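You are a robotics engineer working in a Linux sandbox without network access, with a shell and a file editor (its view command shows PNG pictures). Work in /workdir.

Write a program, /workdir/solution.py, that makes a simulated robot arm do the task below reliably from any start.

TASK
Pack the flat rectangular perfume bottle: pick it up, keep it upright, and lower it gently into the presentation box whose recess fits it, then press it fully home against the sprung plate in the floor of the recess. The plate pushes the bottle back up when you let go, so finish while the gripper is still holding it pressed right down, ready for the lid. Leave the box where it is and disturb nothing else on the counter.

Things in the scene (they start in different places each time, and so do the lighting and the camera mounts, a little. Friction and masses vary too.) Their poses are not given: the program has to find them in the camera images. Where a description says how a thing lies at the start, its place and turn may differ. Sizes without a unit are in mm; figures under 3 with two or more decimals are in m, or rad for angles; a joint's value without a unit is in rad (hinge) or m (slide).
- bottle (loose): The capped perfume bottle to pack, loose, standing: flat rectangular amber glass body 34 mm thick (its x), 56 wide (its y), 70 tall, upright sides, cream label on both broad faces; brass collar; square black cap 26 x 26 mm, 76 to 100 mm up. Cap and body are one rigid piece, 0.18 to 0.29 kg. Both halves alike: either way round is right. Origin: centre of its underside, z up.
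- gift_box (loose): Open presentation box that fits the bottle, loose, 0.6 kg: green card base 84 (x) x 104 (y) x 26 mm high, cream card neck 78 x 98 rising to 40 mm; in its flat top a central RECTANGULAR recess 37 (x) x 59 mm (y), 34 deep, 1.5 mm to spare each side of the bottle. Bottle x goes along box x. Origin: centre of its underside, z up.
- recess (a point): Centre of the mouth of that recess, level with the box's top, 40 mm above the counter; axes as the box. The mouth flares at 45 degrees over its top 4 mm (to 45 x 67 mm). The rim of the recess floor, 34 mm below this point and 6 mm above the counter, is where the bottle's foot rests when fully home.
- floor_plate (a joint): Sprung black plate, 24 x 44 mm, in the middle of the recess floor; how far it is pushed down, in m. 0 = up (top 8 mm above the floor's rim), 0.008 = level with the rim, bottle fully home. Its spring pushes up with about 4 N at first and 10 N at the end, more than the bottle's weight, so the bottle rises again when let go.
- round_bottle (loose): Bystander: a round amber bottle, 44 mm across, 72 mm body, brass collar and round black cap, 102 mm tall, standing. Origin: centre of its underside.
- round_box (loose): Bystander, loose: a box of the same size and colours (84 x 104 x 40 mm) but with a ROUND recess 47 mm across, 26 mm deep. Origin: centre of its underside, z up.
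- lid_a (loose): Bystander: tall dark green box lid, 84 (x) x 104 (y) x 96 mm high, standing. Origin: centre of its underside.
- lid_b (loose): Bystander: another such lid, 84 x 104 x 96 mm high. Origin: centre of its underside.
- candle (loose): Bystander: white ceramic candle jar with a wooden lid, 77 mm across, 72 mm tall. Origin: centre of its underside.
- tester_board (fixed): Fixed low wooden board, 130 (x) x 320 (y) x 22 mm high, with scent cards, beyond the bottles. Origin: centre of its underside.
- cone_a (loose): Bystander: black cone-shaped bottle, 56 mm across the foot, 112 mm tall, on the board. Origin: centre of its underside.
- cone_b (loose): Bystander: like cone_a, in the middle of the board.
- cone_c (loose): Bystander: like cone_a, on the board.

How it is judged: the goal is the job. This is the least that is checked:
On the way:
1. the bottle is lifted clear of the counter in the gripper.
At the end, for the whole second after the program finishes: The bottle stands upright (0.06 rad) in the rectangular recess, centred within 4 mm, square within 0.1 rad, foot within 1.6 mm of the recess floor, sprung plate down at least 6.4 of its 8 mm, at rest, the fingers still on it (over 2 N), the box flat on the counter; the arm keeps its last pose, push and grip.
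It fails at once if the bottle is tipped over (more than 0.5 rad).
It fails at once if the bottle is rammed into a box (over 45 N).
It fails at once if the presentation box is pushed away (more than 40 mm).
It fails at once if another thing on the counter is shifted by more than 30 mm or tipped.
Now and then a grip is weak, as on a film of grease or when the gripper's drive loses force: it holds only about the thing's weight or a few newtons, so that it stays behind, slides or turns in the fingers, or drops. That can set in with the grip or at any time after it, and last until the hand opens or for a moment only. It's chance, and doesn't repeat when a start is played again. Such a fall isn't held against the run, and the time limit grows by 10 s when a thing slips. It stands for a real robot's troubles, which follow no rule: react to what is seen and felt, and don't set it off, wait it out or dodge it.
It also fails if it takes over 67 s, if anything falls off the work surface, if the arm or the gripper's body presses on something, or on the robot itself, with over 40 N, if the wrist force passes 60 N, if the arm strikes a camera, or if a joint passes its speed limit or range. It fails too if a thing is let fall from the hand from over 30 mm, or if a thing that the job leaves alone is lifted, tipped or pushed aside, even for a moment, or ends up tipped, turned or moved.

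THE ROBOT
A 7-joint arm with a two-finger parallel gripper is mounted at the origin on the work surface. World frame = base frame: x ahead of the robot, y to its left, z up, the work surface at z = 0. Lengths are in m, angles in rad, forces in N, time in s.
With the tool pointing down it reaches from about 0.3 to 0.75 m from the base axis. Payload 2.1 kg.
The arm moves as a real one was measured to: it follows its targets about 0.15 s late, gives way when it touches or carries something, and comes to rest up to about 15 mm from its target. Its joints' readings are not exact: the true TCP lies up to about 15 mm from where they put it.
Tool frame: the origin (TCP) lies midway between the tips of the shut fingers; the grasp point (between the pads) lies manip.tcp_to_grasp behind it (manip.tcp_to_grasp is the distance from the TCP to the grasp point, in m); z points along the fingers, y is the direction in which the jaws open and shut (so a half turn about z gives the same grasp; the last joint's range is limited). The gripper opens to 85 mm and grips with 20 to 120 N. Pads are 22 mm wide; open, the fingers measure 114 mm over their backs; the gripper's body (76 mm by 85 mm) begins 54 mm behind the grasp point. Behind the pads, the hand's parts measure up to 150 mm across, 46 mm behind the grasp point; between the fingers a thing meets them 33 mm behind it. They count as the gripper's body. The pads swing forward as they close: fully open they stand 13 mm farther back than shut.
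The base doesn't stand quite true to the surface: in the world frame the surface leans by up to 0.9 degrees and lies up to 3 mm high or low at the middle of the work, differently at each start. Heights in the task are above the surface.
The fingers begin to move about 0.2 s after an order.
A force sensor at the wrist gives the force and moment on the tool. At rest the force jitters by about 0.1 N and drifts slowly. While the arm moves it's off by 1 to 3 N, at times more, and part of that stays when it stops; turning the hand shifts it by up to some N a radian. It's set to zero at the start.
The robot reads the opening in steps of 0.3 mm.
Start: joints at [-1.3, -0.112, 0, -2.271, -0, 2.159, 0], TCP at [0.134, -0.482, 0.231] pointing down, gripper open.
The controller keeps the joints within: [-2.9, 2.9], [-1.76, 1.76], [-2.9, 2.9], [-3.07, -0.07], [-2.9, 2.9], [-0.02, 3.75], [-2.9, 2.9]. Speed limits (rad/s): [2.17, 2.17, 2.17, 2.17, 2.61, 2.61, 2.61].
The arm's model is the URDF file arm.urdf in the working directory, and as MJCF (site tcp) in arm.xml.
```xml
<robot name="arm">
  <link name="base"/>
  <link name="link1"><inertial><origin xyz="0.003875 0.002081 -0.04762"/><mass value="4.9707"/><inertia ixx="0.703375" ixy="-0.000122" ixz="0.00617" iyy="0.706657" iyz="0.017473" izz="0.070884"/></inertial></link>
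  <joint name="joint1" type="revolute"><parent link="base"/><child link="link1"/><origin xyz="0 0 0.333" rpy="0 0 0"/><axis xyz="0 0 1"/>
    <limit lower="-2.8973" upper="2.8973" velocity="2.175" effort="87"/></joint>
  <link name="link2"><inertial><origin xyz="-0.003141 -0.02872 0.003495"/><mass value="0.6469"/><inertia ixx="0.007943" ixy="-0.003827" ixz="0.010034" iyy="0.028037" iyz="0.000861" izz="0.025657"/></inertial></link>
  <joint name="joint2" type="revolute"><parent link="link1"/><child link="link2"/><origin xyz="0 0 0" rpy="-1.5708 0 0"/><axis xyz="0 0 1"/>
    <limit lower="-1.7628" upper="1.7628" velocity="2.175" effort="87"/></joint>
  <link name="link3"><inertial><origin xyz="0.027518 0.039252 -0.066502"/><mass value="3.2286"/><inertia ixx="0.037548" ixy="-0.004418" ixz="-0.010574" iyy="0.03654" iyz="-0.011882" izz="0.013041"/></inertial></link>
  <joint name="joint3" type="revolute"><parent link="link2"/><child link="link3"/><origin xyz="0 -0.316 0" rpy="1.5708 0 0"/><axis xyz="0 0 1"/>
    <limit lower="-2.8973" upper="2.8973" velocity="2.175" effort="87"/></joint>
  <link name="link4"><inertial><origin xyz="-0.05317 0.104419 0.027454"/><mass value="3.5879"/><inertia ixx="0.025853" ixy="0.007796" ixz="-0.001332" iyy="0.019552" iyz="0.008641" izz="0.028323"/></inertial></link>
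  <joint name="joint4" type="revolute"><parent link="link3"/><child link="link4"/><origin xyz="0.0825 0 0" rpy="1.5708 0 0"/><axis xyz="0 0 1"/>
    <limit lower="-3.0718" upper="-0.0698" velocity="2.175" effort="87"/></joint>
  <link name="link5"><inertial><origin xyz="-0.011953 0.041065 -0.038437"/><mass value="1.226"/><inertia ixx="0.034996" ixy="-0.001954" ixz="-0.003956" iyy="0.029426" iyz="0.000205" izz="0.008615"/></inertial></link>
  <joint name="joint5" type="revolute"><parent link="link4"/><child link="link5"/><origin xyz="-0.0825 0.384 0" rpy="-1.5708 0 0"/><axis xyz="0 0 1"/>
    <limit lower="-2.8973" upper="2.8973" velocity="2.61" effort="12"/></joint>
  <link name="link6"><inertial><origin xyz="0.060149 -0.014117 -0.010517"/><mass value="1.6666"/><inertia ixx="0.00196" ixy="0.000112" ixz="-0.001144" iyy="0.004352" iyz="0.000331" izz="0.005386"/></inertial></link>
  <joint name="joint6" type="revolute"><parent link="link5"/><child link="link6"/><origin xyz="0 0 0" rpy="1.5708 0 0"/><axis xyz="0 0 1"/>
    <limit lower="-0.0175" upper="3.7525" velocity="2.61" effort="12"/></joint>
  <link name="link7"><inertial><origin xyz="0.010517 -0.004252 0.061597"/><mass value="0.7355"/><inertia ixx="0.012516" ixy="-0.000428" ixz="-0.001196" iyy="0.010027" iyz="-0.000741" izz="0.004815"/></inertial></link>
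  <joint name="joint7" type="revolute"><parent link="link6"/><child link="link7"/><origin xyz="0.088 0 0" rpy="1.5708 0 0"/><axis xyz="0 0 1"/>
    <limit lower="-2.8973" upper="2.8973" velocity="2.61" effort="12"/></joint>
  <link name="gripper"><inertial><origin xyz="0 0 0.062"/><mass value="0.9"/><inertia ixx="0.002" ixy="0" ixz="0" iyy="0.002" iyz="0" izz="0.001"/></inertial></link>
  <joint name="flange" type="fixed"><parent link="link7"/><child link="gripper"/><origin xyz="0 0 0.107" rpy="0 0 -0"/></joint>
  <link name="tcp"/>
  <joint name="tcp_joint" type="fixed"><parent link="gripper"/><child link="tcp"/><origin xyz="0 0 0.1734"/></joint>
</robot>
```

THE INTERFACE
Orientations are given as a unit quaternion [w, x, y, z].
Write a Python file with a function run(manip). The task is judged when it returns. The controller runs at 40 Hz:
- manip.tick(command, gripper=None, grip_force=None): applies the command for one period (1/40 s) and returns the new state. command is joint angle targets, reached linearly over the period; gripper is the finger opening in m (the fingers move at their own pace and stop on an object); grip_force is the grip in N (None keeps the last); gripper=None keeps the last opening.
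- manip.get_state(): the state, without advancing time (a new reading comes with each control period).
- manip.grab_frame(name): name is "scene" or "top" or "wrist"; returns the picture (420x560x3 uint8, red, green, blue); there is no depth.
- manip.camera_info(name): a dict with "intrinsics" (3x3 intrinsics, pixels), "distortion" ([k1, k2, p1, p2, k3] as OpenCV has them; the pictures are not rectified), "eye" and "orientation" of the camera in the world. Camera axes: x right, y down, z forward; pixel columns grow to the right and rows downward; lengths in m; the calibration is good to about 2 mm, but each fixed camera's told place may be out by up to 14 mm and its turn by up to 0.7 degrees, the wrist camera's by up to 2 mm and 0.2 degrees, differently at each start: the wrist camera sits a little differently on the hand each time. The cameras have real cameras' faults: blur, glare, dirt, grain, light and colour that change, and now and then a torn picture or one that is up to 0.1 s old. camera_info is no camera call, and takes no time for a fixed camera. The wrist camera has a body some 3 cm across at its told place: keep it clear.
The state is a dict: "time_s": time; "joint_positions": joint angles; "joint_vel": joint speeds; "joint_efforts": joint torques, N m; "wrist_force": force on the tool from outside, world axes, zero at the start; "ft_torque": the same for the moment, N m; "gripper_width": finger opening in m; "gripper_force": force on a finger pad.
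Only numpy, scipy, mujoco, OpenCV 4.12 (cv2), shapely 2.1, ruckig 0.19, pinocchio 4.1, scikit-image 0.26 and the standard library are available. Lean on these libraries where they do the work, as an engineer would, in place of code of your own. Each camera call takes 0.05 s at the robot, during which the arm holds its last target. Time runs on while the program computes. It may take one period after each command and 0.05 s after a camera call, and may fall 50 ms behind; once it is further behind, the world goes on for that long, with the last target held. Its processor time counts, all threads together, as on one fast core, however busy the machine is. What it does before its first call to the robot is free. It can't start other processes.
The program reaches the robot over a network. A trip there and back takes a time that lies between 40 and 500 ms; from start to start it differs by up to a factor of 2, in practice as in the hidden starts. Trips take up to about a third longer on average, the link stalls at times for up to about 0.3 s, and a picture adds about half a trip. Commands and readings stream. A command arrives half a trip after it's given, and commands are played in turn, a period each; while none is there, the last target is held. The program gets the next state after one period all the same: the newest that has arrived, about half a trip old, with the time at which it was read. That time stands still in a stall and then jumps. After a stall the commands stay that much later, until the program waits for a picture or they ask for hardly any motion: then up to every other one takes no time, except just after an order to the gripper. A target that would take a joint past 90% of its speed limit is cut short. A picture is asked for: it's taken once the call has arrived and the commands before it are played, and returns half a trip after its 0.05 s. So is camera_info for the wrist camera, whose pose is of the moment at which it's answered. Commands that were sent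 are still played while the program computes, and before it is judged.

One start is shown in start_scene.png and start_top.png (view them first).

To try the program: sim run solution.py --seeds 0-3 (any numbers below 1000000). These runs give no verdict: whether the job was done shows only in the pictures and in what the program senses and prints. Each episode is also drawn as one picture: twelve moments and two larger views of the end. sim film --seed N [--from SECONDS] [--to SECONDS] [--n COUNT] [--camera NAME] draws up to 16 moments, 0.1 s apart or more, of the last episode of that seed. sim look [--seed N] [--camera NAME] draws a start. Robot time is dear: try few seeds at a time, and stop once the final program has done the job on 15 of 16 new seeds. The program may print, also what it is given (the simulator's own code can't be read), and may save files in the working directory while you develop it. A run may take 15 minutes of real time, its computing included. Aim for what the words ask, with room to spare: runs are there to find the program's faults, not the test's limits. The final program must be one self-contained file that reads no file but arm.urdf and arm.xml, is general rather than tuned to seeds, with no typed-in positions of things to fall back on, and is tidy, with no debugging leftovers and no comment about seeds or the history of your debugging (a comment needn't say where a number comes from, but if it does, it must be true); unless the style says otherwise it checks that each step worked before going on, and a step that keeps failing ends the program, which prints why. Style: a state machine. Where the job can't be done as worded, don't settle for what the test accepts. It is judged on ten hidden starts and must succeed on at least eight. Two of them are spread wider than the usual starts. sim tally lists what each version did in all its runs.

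View /workdir/start_scene.png

View /workdir/start_top.png

```bash
cd /workdir; ls -la; cat arm.xml; sim --help; sim run --help; sim look --help; sim film --help; nproc
```

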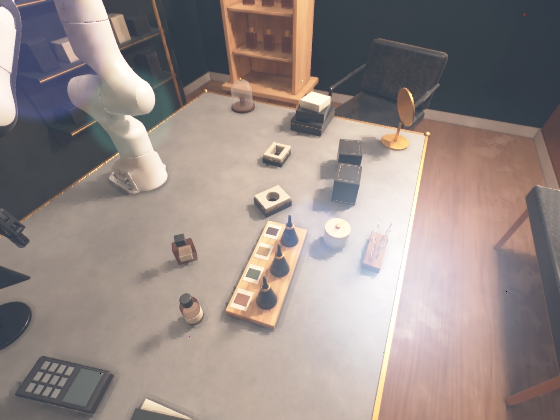

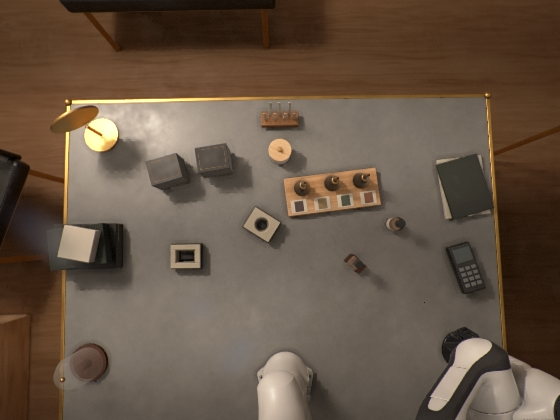

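```text
total 524
drwxr-xr-x  3 agent agent   4096 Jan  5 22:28 .
drwxr-xr-x 23 root  root    4096 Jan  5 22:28 ..
-rw-r--r--  1 agent agent   3563 Jan  1  1970 arm.urdf
-rw-r--r--  1 agent agent   2535 Jan  1  1970 arm.xml
drwxr-xr-x  2 agent agent   4096 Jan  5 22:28 pics
-rw-r--r--  1 agent agent 245905 Jan  1  1970 start_scene.png
-rw-r--r--  1 agent agent 265913 Jan  1  1970 start_top.png
<mujoco model="arm">
  <compiler angle="radian" eulerseq="XYZ"/>
  <worldbody>
    <body name="link1" pos="0 0 0.333" euler="0 0 0">
      <joint name="joint1" axis="0 0 1" range="-2.8973 2.8973" armature="0.135"/>
      <inertial pos="0.003875 0.002081 -0.04762" mass="4.9707" fullinertia="0.703375 0.706657 0.070884 -0.000122 0.00617 0.017473"/>
      <body name="link2" pos="0 0 0" euler="-1.5708 0 0">
        <joint name="joint2" axis="0 0 1" range="-1.7628 1.7628" armature="0.271"/>
        <inertial pos="-0.003141 -0.02872 0.003495" mass="0.6469" fullinertia="0.007943 0.028037 0.025657 -0.003827 0.010034 0.000861"/>
        <body name="link3" pos="0 -0.316 0" euler="1.5708 0 0">
          <joint name="joint3" axis="0 0 1" range="-2.8973 2.8973" armature="0.0984"/>
          <inertial pos="0.027518 0.039252 -0.066502" mass="3.2286" fullinertia="0.037548 0.03654 0.013041 -0.004418 -0.010574 -0.011882"/>
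          <body name="link4" pos="0.0825 0 0" euler="1.5708 0 0">
            <joint name="joint4" axis="0 0 1" range="-3.0718 -0.0698" armature="0.0771"/>
            <inertial pos="-0.05317 0.104419 0.027454" mass="3.5879" fullinertia="0.025853 0.019552 0.028323 0.007796 -0.001332 0.008641"/>
            <body name="link5" pos="-0.0825 0.384 0" euler="-1.5708 0 0">
              <joint name="joint5" axis="0 0 1" range="-2.8973 2.8973" armature="0.0378"/>
              <inertial pos="-0.011953 0.041065 -0.038437" mass="1.226" fullinertia="0.034996 0.029426 0.008615 -0.001954 -0.003956 0.000205"/>
              <body name="link6" pos="0 0 0" euler="1.5708 0 0">
                <joint name="joint6" axis="0 0 1" range="-0.0175 3.7525" armature="0.0402"/>
                <inertial pos="0.060149 -0.014117 -0.010517" mass="1.6666" fullinertia="0.00196 0.004352 0.005386 0.000112 -0.001144 0.000331"/>
                <body name="link7" pos="0.088 0 0" euler="1.5708 0 0">
                  <joint name="joint7" axis="0 0 1" range="-2.8973 2.8973" armature="0.0228"/>
                  <inertial pos="0.010517 -0.004252 0.061597" mass="0.7355" fullinertia="0.012516 0.010027 0.004815 -0.000428 -0.001196 -0.000741"/>
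                  <body name="gripper" pos="0 0 0.107" euler="0 0 -0">
                    <inertial pos="0 0 0.062" mass="0.9" diaginertia="0.002 0.002 0.001"/>
                    <site name="tcp" pos="0 0 0.1734"/>
                  </body>
                </body>
              </body>
            </body>
          </body>
        </body>
      </body>
    </body>
  </worldbody>
</mujoco>usage: sim [-h] {run,look,film,tally} ...

positional arguments:
  {run,look,film,tally}

options:
  -h, --help            show this help message and exit
usage: sim run [-h] [--seeds SEEDS] [--film] program

positional arguments:
  program

options:
  -h, --help     show this help message and exit
  --seeds SEEDS
  --film
usage: sim look [-h] [--seed SEED] [--camera CAMERA]

options:
  -h, --help       show this help message and exit
  --seed SEED
  --camera CAMERA
usage: sim film [-h] [--seed SEED] [--from START] [--to STOP] [--n N]
                [--camera CAMERA]

options:
  -h, --help       show this help message and exit
  --seed SEED
  --from START
  --to STOP
  --n N
  --camera CAMERA
4
```

```bash
cd /workdir; for s in 0 1 2 3 4 5 6 7; do sim look --seed $s --camera top; done; sim look --seed 0 --camera wrist; sim look --seed 1; ls pics; sim tally
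```

```text
picture: /workdir/pics/look_1.png
picture: /workdir/pics/look_2.png
picture: /workdir/pics/look_3.png
picture: /workdir/pics/look_4.png
picture: /workdir/pics/look_5.png
picture: /workdir/pics/look_6.png
picture: /workdir/pics/look_7.png
picture: /workdir/pics/look_8.png
picture: /workdir/pics/look_9.png
picture: /workdir/pics/look_10.png
look_1.png
look_10.png
look_2.png
look_3.png
look_4.png
look_5.png
look_6.png
look_7.png
look_8.png
look_9.png
no runs yet
```

```bash
cd /workdir; python3 -c "
import cv2,numpy as np
im=[cv2.imread(f'pics/look_{i}.png') for i in range(1,11)]
print([i.shape for i in im])
im=im[:9]
cv2.imwrite('m.png',np.vstack([np.hstack(im[i:i+3]) for i in (0,3,6)]))"
```

View /workdir/m.png

```text
[(420, 560, 3), (420, 560, 3), (420, 560, 3), (420, 560, 3), (420, 560, 3), (420, 560, 3), (420, 560, 3), (420, 560, 3), (420, 560, 3), (420, 560, 3)]
```

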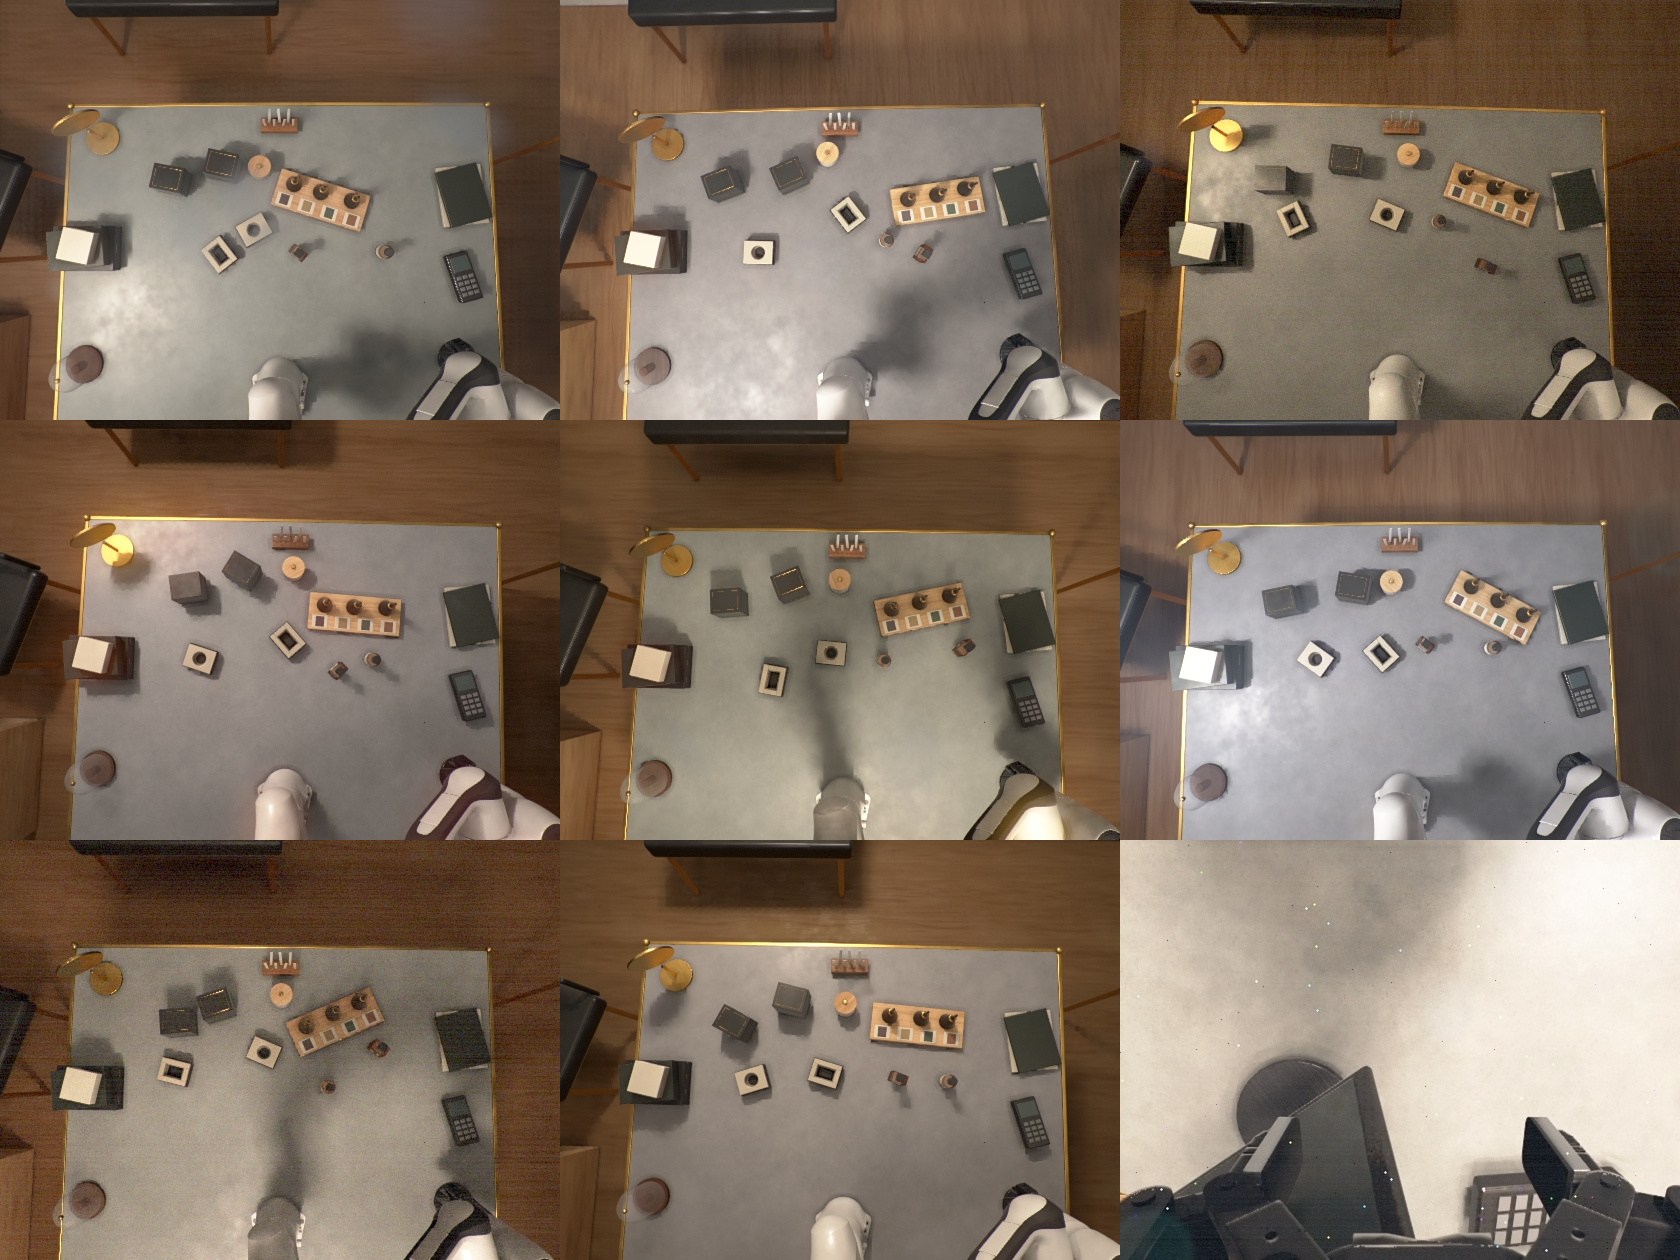

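```bash
cd /workdir; mkdir -p data; cat > probe0.py <<'E'
import numpy as np, pickle, time, mujoco
def run(manip):
    np.set_printoptions(precision=4,suppress=True)
    print([a for a in dir(manip) if not a.startswith('_')], manip.tcp_to_grasp)
    s=manip.get_state(); print(s)
    m=mujoco.MjModel.from_xml_path('arm.xml'); d=mujoco.MjData(m); d.qpos[:]=s['joint_positions']; mujoco.mj_kinematics(m,d)
    p=d.site_xpos[0];R=d.site_xmat[0].reshape(3,3);print(p,R)
    for n in ('top','scene','wrist'):
        i=manip.camera_info(n); print(n,i,manip.get_state()['time_s'])
        f=manip.grab_frame(n); print(manip.get_state()['time_s'])
    M=np.zeros(9);mujoco.mju_quat2Mat(M,np.array(i['orientation']));print(R.T@(i['eye']-p),R.T@M.reshape(3,3))
E
sim run probe0.py --seeds 0
```

```text
seed 0: ran (2.46 s)
  peaks (forces smoothed over 0.04 s; joint_speed as a share of its limit): {'wrist_N': 0.04, 'joint_speed': 0.0}
  printed:
    ['IKError', 'camera_info', 'get_state', 'grab_frame', 'tcp_to_grasp', 'tick'] 0.0187
    {'time_s': 0.0, 'joint_positions': array([-1.3   , -0.1079,  0.    , -2.2704, -0.    ,  2.1593,  0.    ]), 'joint_vel': array([-0.003 , -0.0007, -0.0026,  0.0008,  0.0018,  0.0045,  0.0001]), 'joint_efforts': array([ -0.0696, -26.8041,  -0.1622,  22.9185,   0.5801,   2.5479,
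            -0.053 ]), 'wrist_force': array([0., 0., 0.]), 'ft_torque': array([-0.0024, -0.0015, -0.0035]), 'gripper_force': 0.0, 'gripper_width': 0.085344}
    [ 0.1337 -0.4816  0.2297] [[ 0.2675 -0.9636 -0.0008]
     [-0.9636 -0.2675  0.003 ]
     [-0.0032 -0.     -1.    ]]
    top {'intrinsics': array([[343.7175,   0.    , 281.565 ],
           [  0.    , 343.1925, 212.7812],
           [  0.    ,   0.    ,   1.    ]]), 'distortion': array([-0.0536,  0.0599,  0.0004,  0.0013, -0.0205]), 'eye': array([ 0.4701, -0.014 ,  1.198 ]), 'orientation': array([ 0.0311, -0.7018,  0.7112, -0.0267])} 0.0
    0.2167
    scene {'intrinsics': array([[288.9833,   0.    , 279.5   ],
           [  0.    , 288.9833, 209.5   ],
           [  0.    ,   0.    ,   1.    ]]), 'distortion': array([-0.0033,  0.0014,  0.    ,  0.    ,  0.    ]), 'eye': array([ 0.8352, -0.5671,  0.7293]), 'orientation': array([-0.3629,  0.9022,  0.2169, -0.0858])} 0.2167
    0.5583
    wrist {'intrinsics': array([[378.665 ,   0.    , 279.5   ],
           [  0.    , 382.8767, 209.5   ],
           [  0.    ,   0.    ,   1.    ]]), 'distortion': array([-0.0766,  0.06  ,  0.    ,  0.    ,  0.    ]), 'eye': array([ 0.1113, -0.4131,  0.3728]), 'orientation': array([0.1408, 0.9807, 0.134 , 0.0193])} 0.7667
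    1.05
    [-0.0725  0.0033 -0.1429] [[-0.0009  0.9587  0.2844]
     [-1.     -0.0008 -0.0004]
     [-0.0002 -0.2844  0.9587]]
1 run
```

```bash
cd /workdir; mkdir -p looks; time (for s in $(seq 0 39); do for c in top scene; do p=$(sim look --seed $s --camera $c | cut -d' ' -f2); mv $p looks/${c}_$s.png; done; done); python3 -c "
import cv2,numpy as np
im=[cv2.resize(cv2.imread(f'looks/top_{i}.png')[160:310,130:450],None,fx=1.5,fy=1.5,interpolation=cv2.INTER_CUBIC) for i in range(8,40)]
cv2.imwrite('m.png',np.vstack([np.hstack(im[i:i+4]) for i in range(0,32,4)]))
im=[cv2.resize(cv2.imread(f'looks/scene_{i}.png')[120:360,120:360],None,fx=2,fy=2,interpolation=cv2.INTER_CUBIC) for i in range(12)]
cv2.imwrite('m2.png',np.vstack([np.hstack(im[i:i+4]) for i in range(0,12,4)]))"; sim tally
```

View /workdir/m.png

View /workdir/m2.png

```text
version 1, probe0.py: 1 runs, on seeds 0; peak wrist force 0 N, highest fall 0 mm, largest shift of a thing to be left alone 0 mm
The program as it stands hasn't run.

real	2m13.095s
user	0m2.470s
sys	0m0.570s
```

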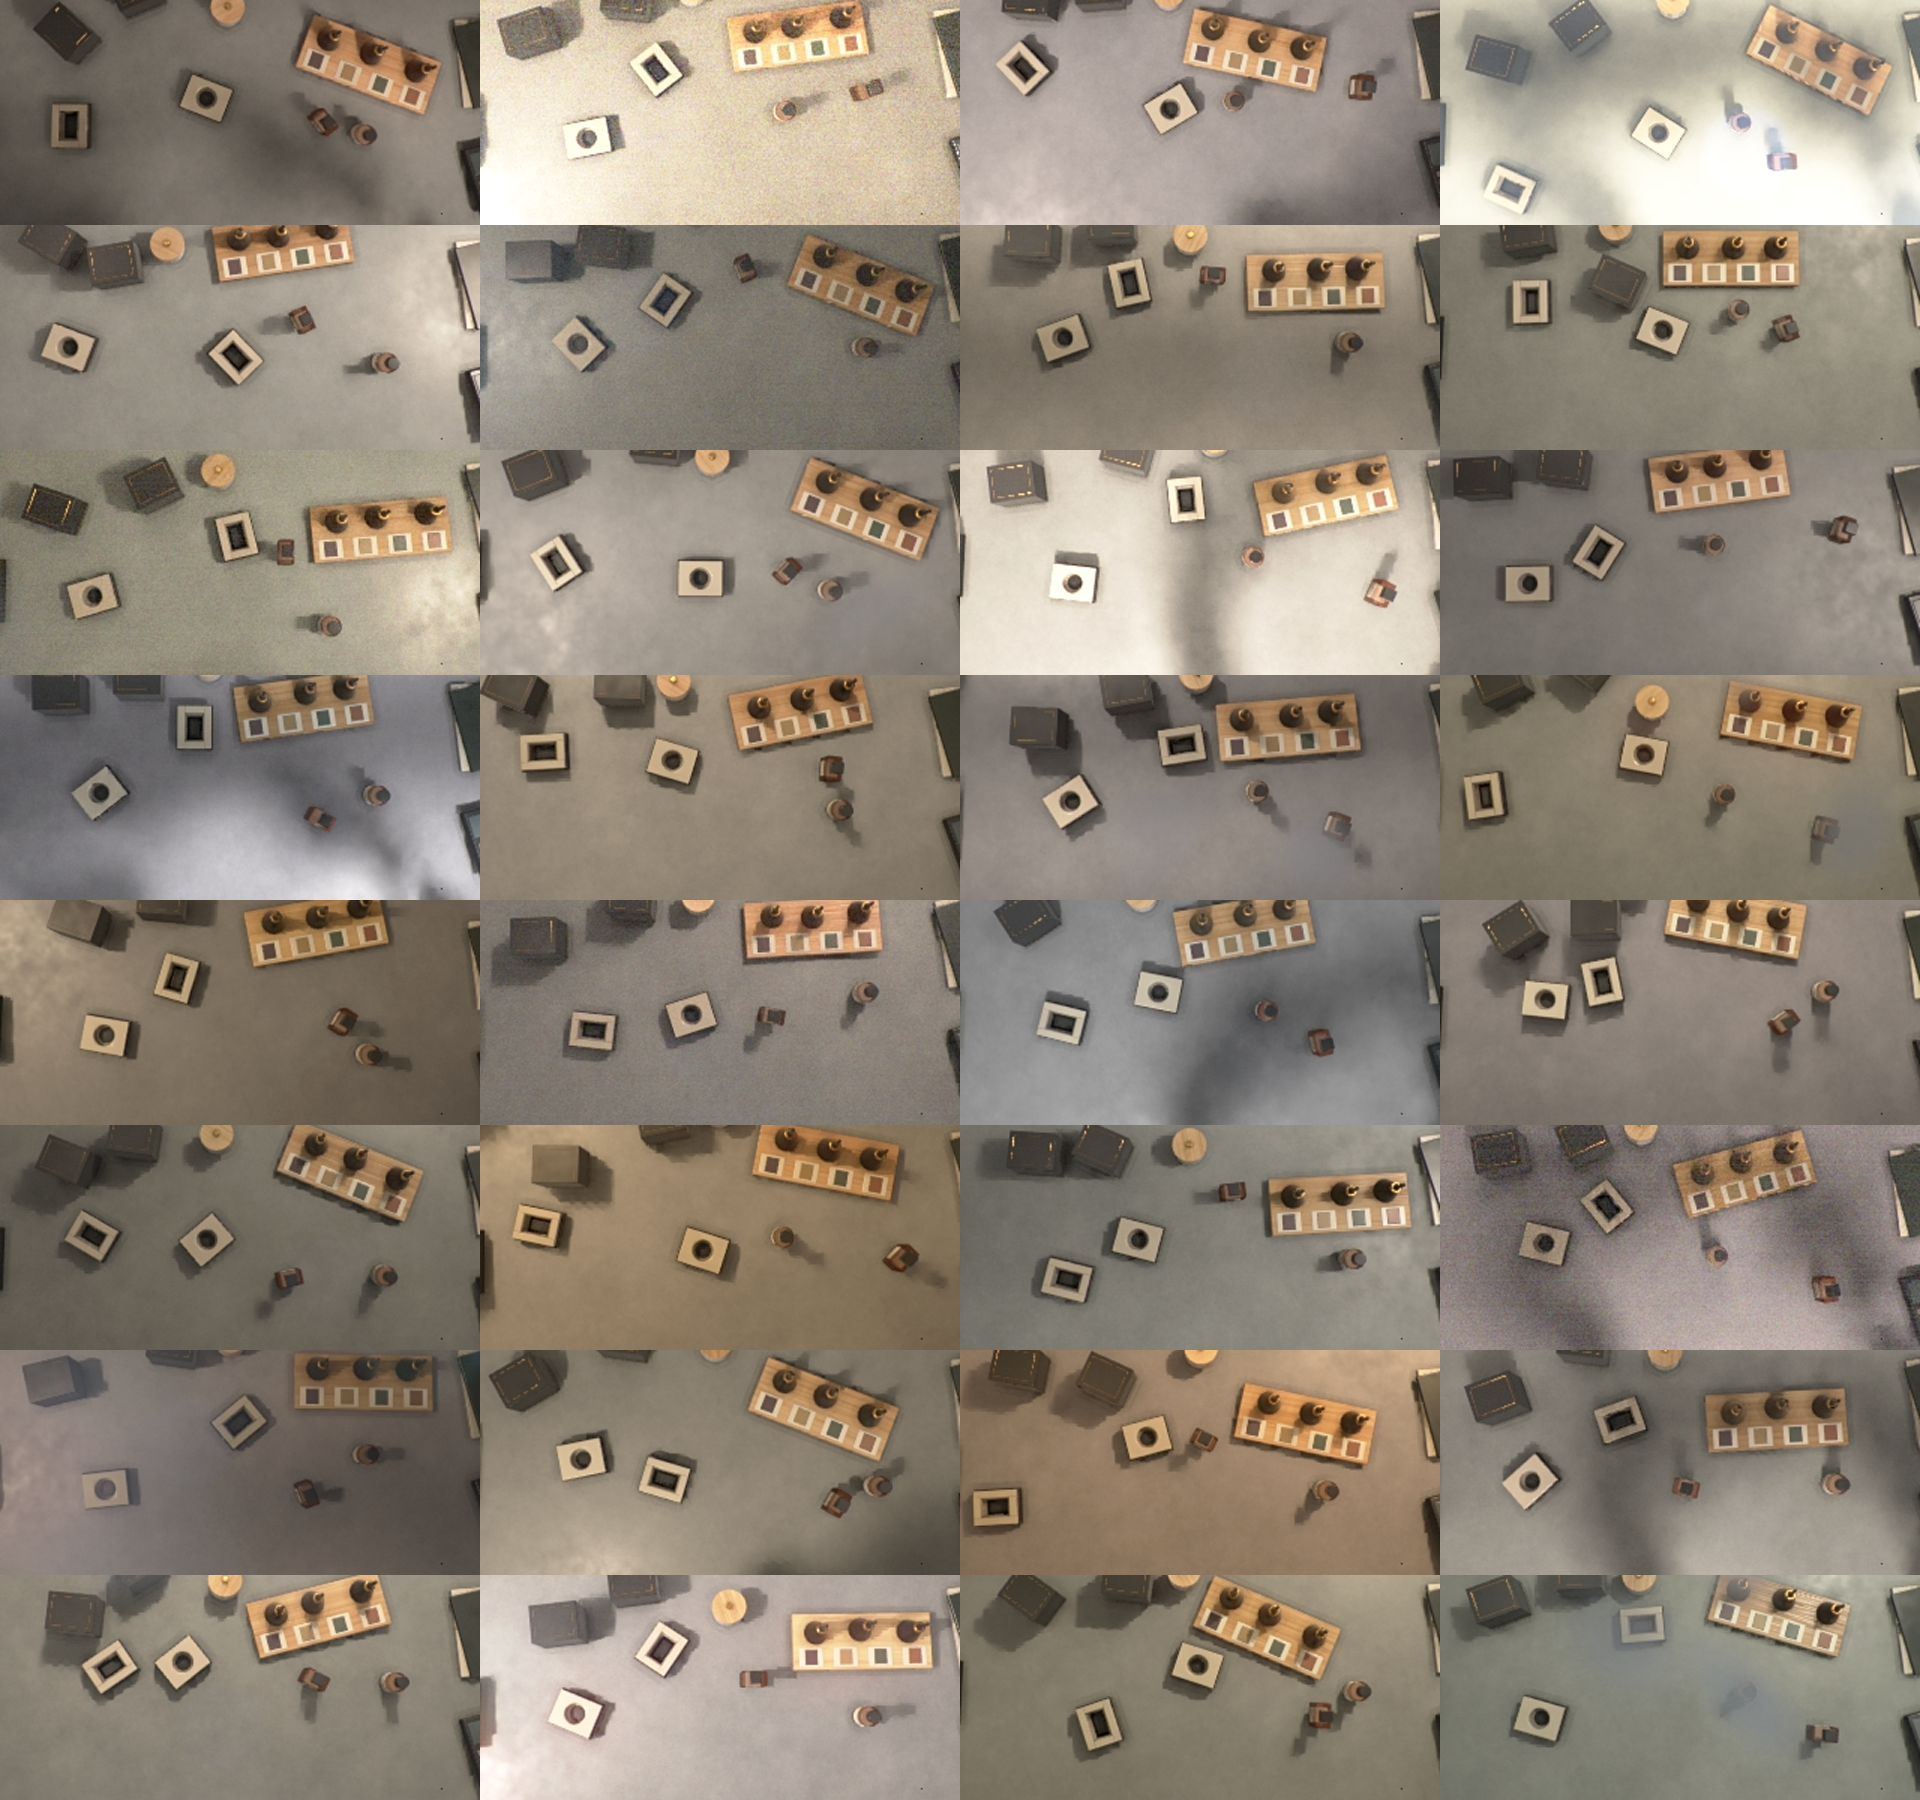

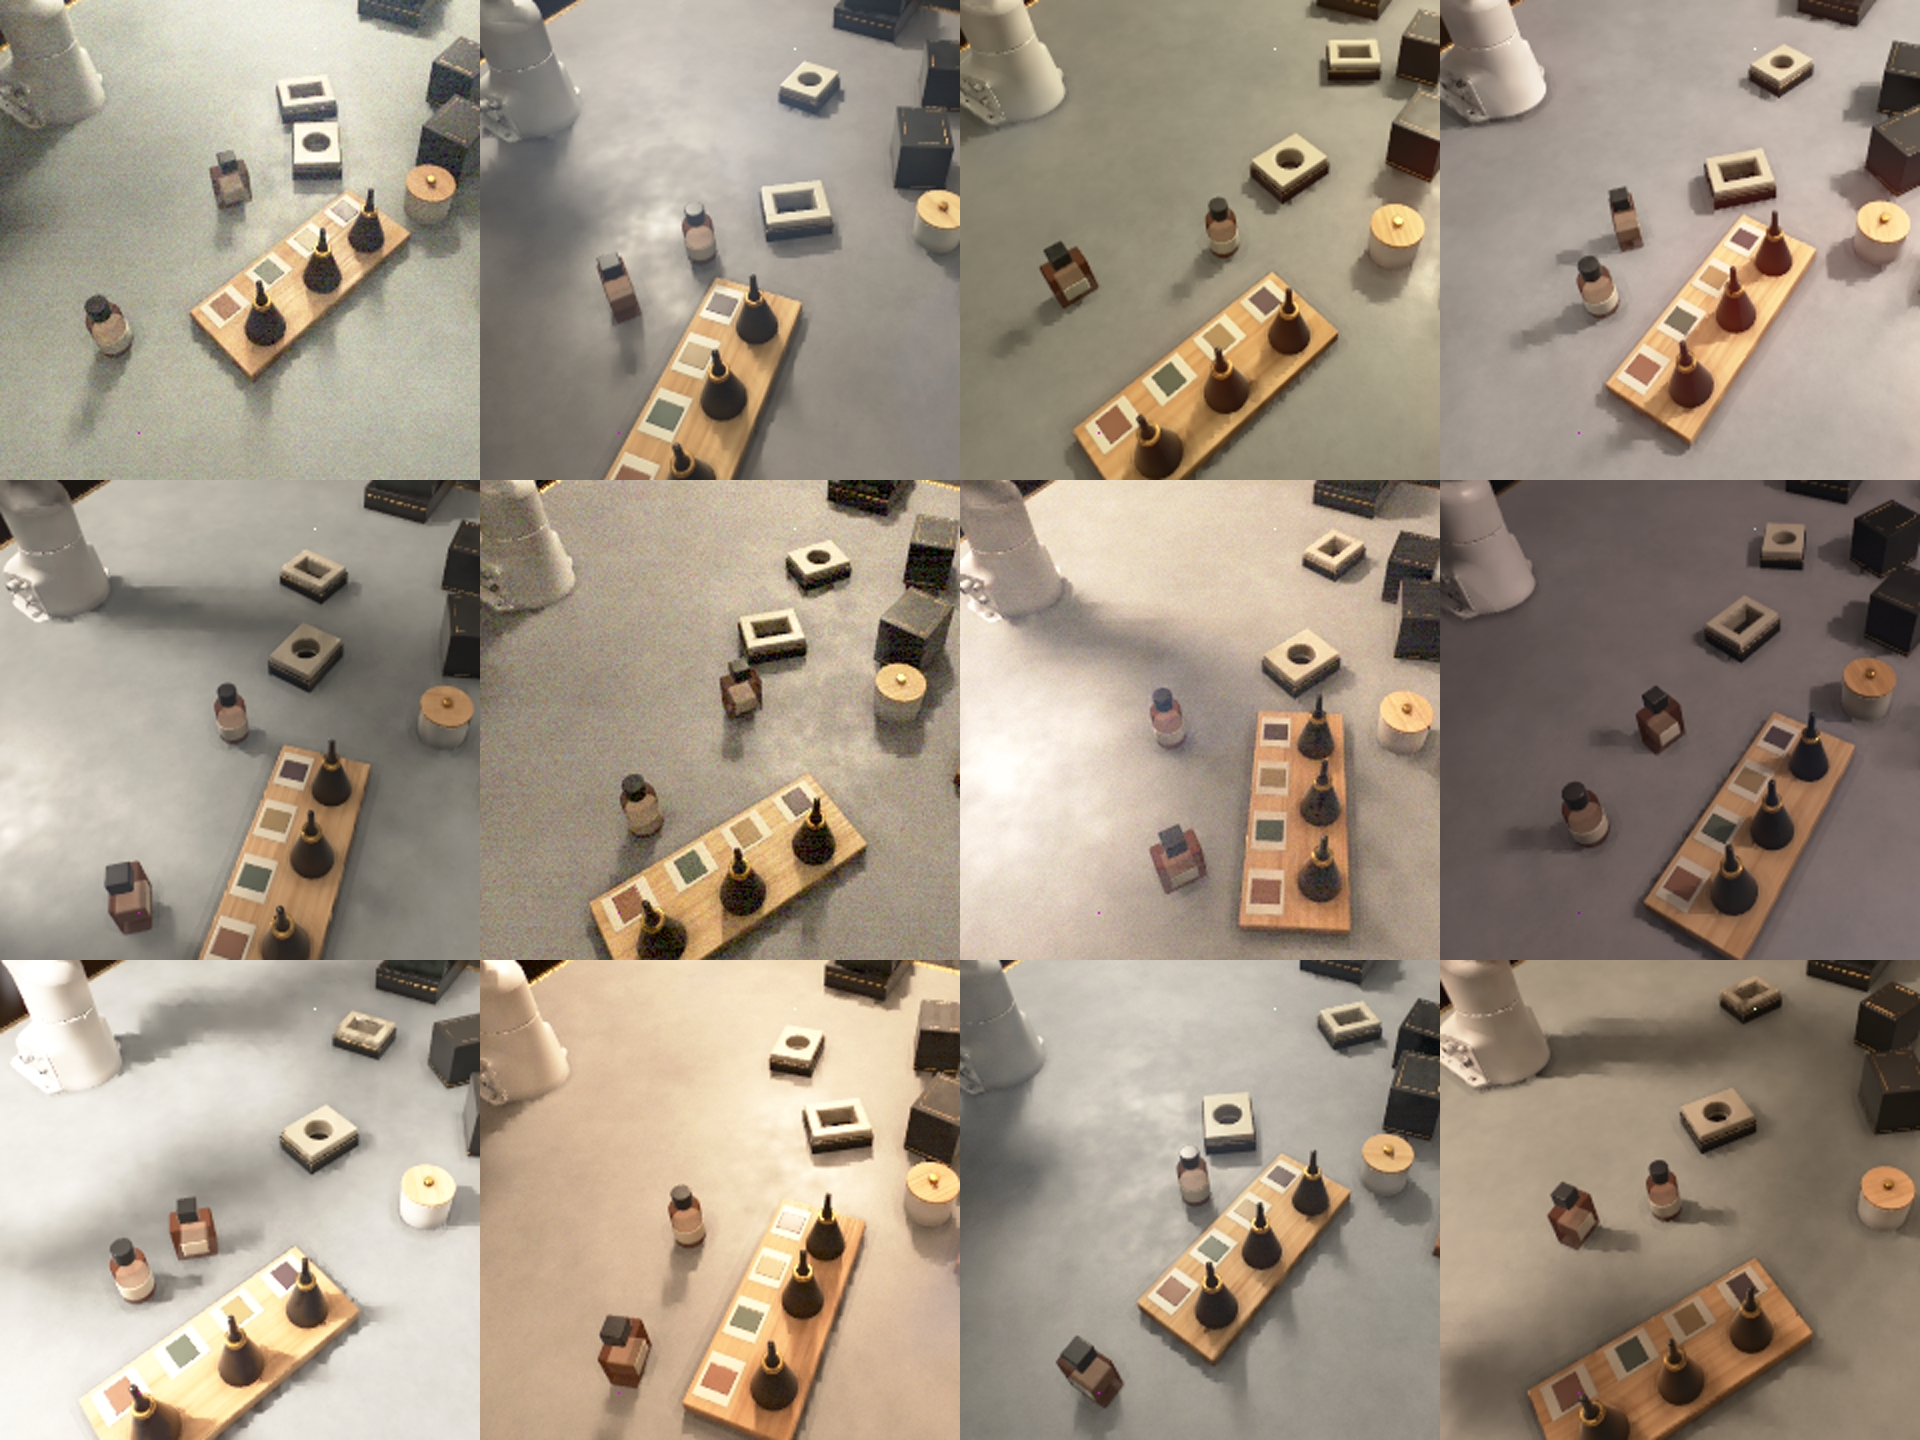

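```bash
cd /workdir; cat > probe1.py <<'E'
import numpy as np, pickle, time, mujoco, cv2
from scipy.spatial.transform import Rotation as Rot
m=mujoco.MjModel.from_xml_path('arm.xml'); d=mujoco.MjData(m)
def fk(q):
    d.qpos[:]=q; mujoco.mj_kinematics(m,d); return d.site_xpos[0].copy(), d.site_xmat[0].reshape(3,3).copy()
def down(y): return Rot.from_euler('z',y).as_matrix()@np.diag([1,-1,-1.])
def ik(p,R,q):
    q=q.copy();J=np.zeros((6,7))
    for _ in range(6):
        a,B=fk(q);mujoco.mj_comPos(m,d);mujoco.mj_jacSite(m,d,J[:3],J[3:],0);J[:,2]=0
        q+=np.linalg.lstsq(J,np.r_[p-a,Rot.from_matrix(R@B.T).as_rotvec()],rcond=1e-4)[0]
    return q
def run(manip):
    np.set_printoptions(precision=4,suppress=True)
    log=[];shots=[]
    S=dict(q=np.array(manip.get_state()['joint_positions']));S['x']=np.r_[fk(S['q'])[0],-1.3]
    def tick(g=None,f=None):
        s=manip.tick(S['q'],g,f);log.append((S['q'].copy(),S['x'].copy(),s));return s
    def move(x,T,hold=0.7,g=None,f=None):
        x0=S['x'];n=int(T*40)
        for i in range(1,n+1):
            u=i/n;u=u**3*(10-15*u+6*u*u);S['x']=x0+(np.array(x)-x0)*u;S['q']=ik(S['x'][:3],down(S['x'][3]),S['q']);tick(g,f)
        for i in range(int(hold*40)): s=tick()
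        print(round(s['time_s'],2),'err',1e3*(fk(s['joint_positions'])[0]-S['x'][:3]).round(4),(1e3*(s['joint_positions']-S['q'])).round(1),s['wrist_force'].round(1))
    def shot(n):
        shots.append((n,manip.grab_frame(n),manip.camera_info(n),manip.get_state()))
    shot('top');shot('scene')
    i=shots[0][2]
    def back(u,z):
        r=np.r_[cv2.undistortPoints(np.float64([[u]]),i['intrinsics'],i['distortion']).ravel(),1]
        r=Rot.from_quat(np.roll(i['orientation'],-1)).apply(r);return (i['eye']+r*(z-i['eye'][2])/r[2])[:2]
    b=back((299,252),.07);g=back((219,253),.04);print(b,g)
    move([.42,-.2,.30,-.3],2.5);shot('wrist')
    move([*g,.22,0],2.5);shot('wrist')
    move([*g,.14,.7],1.5);shot('wrist')
    move([*b,.22,0],2);shot('wrist')
    move([*b,.17,.8],1.5);shot('wrist')
    move([*b,.125,.8],1.5,g=.05);shot('wrist')
    for dx in ([.002,0,0],[.004,0,0],[.006,0,0],[.004,0,0],[0,0,0],[0,.003,0],[0,.006,0],[0,0,.004]):
        move([*(np.r_[b,.125]+dx),.8],.3,.7)
    shot('wrist')
    pickle.dump((log,shots),open('data/p1.pk','wb'))
E
sim run probe1.py --seeds 0; cat > t.py <<'E'
from probe1 import *
np.set_printoptions(precision=4,suppress=True)
log,shots=pickle.load(open('data/p1.pk','rb'))
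im=[s[1][...,::-1] for s in shots]
cv2.imwrite('m.png',np.vstack([np.hstack(im[i:i+3]) for i in (0,3,6)]))
for n,f,i,s in shots[2:]:
    p,R=fk(s['joint_positions']);print(R.T@(i['eye']-p),Rot.from_matrix(R.T@Rot.from_quat(np.roll(i['orientation'],-1)).as_matrix()).as_rotvec())
E
python3 t.py; python3 -c "import matplotlib"
```

View /workdir/m.png

```text
seed 0: ran (29.23 s)
  peaks (forces smoothed over 0.04 s; joint_speed as a share of its limit): {'wrist_N': 0.96, 'joint_speed': 0.37}
  printed:
    [ 0.4332 -0.0627] [0.432  0.2048]
    3.77 err [ 1.6 -1.5 -3.7] [-17.  -10.9  16.7 -26.2   0.   40.   16.5] [-1.4 -0.2 -0.1]
    7.47 err [-4.6 -3.6 -2. ] [-19.1  -6.9  17.2 -10.5   0.   -6.7 -22.2] [-1.4 -0.7 -0.1]
    10.16 err [-2.7 -1.  -0.8] [-15.9   5.3  16.6   9.2   0.  -23.2  17.7] [-1.5 -1.5  0.2]
    13.38 err [ 3.7 -0.8 -5.5] [ 12.2   5.5 -14.3 -14.9   0.   39.3 -23.7] [-1.3 -0.6 -0.1]
    16.1 err [-3.4  1.5 -0.3] [ 12.2   4.2 -11.1   8.9   0.  -25.9  18. ] [-1.2 -1.3  0.1]
    18.79 err [-3.3  1.3 -0.4] [ 12.2   3.6 -11.1   8.6   0.  -26.   17.7] [-1.4 -1.8  0.1]
    20.32 err [-4.6  1.2 -0.2] [ 11.6  -1.9 -11.1   2.3   0.  -22.5  17. ] [-1.4 -1.5  0.1]
    21.28 err [-5.9  1.1 -0.5] [ 10.9  -5.9 -10.9  -4.1   0.  -17.9  16.4] [-1.5 -1.4  0.1]
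    22.15 err [-6.8  1.2 -0.7] [ 10.3  -9.  -10.4  -9.    0.  -14.2  15.7] [-1.7 -1.4  0. ]
    23.32 err [-4.8  1.2 -0.7] [ 10.9  -3.6 -10.4  -2.6   0.  -15.2  16.4] [-1.6 -1.4  0.1]
    24.32 err [-1.4  1.3 -1.2] [ 12.2   7.3 -10.4   8.9   0.  -16.9  17.7] [-1.5 -1.4 -0.2]
    25.32 err [-1.5 -0.2 -1.4] [  5.4   8.5  -6.6   9.7   0.  -17.1  10.9] [-1.4 -1.7 -0.1]
    26.3 err [-1.5 -1.2 -1.6] [ -1.4   9.6  -1.8  10.4   0.  -17.3   4.1] [-1.4 -1.6 -0. ]
    27.32 err [-1.7  2.  -5.2] [ 5.8 15.4 -1.8  5.1  0.  -5.1 17.7] [-1.4 -1.3 -0.1]
seed 0 drawn, picture: /workdir/pics/film_2_0.png
1 run
[-0.0725  0.0033 -0.1429] [-0.2261  0.2266 -1.5598]
[-0.0725  0.0033 -0.1429] [-0.2262  0.2266 -1.5598]
[-0.0725  0.0033 -0.1429] [-0.2261  0.2266 -1.5597]
[-0.0725  0.0033 -0.1429] [-0.2261  0.2266 -1.5597]
[-0.0725  0.0033 -0.1429] [-0.2262  0.2266 -1.5597]
[-0.0725  0.0033 -0.1429] [-0.2261  0.2266 -1.5597]
[-0.0725  0.0033 -0.1429] [-0.2261  0.2266 -1.5598]
Traceback (most recent call last):
  File "<string>", line 1, in <module>
    import matplotlib
ModuleNotFoundError: No module named 'matplotlib'
```

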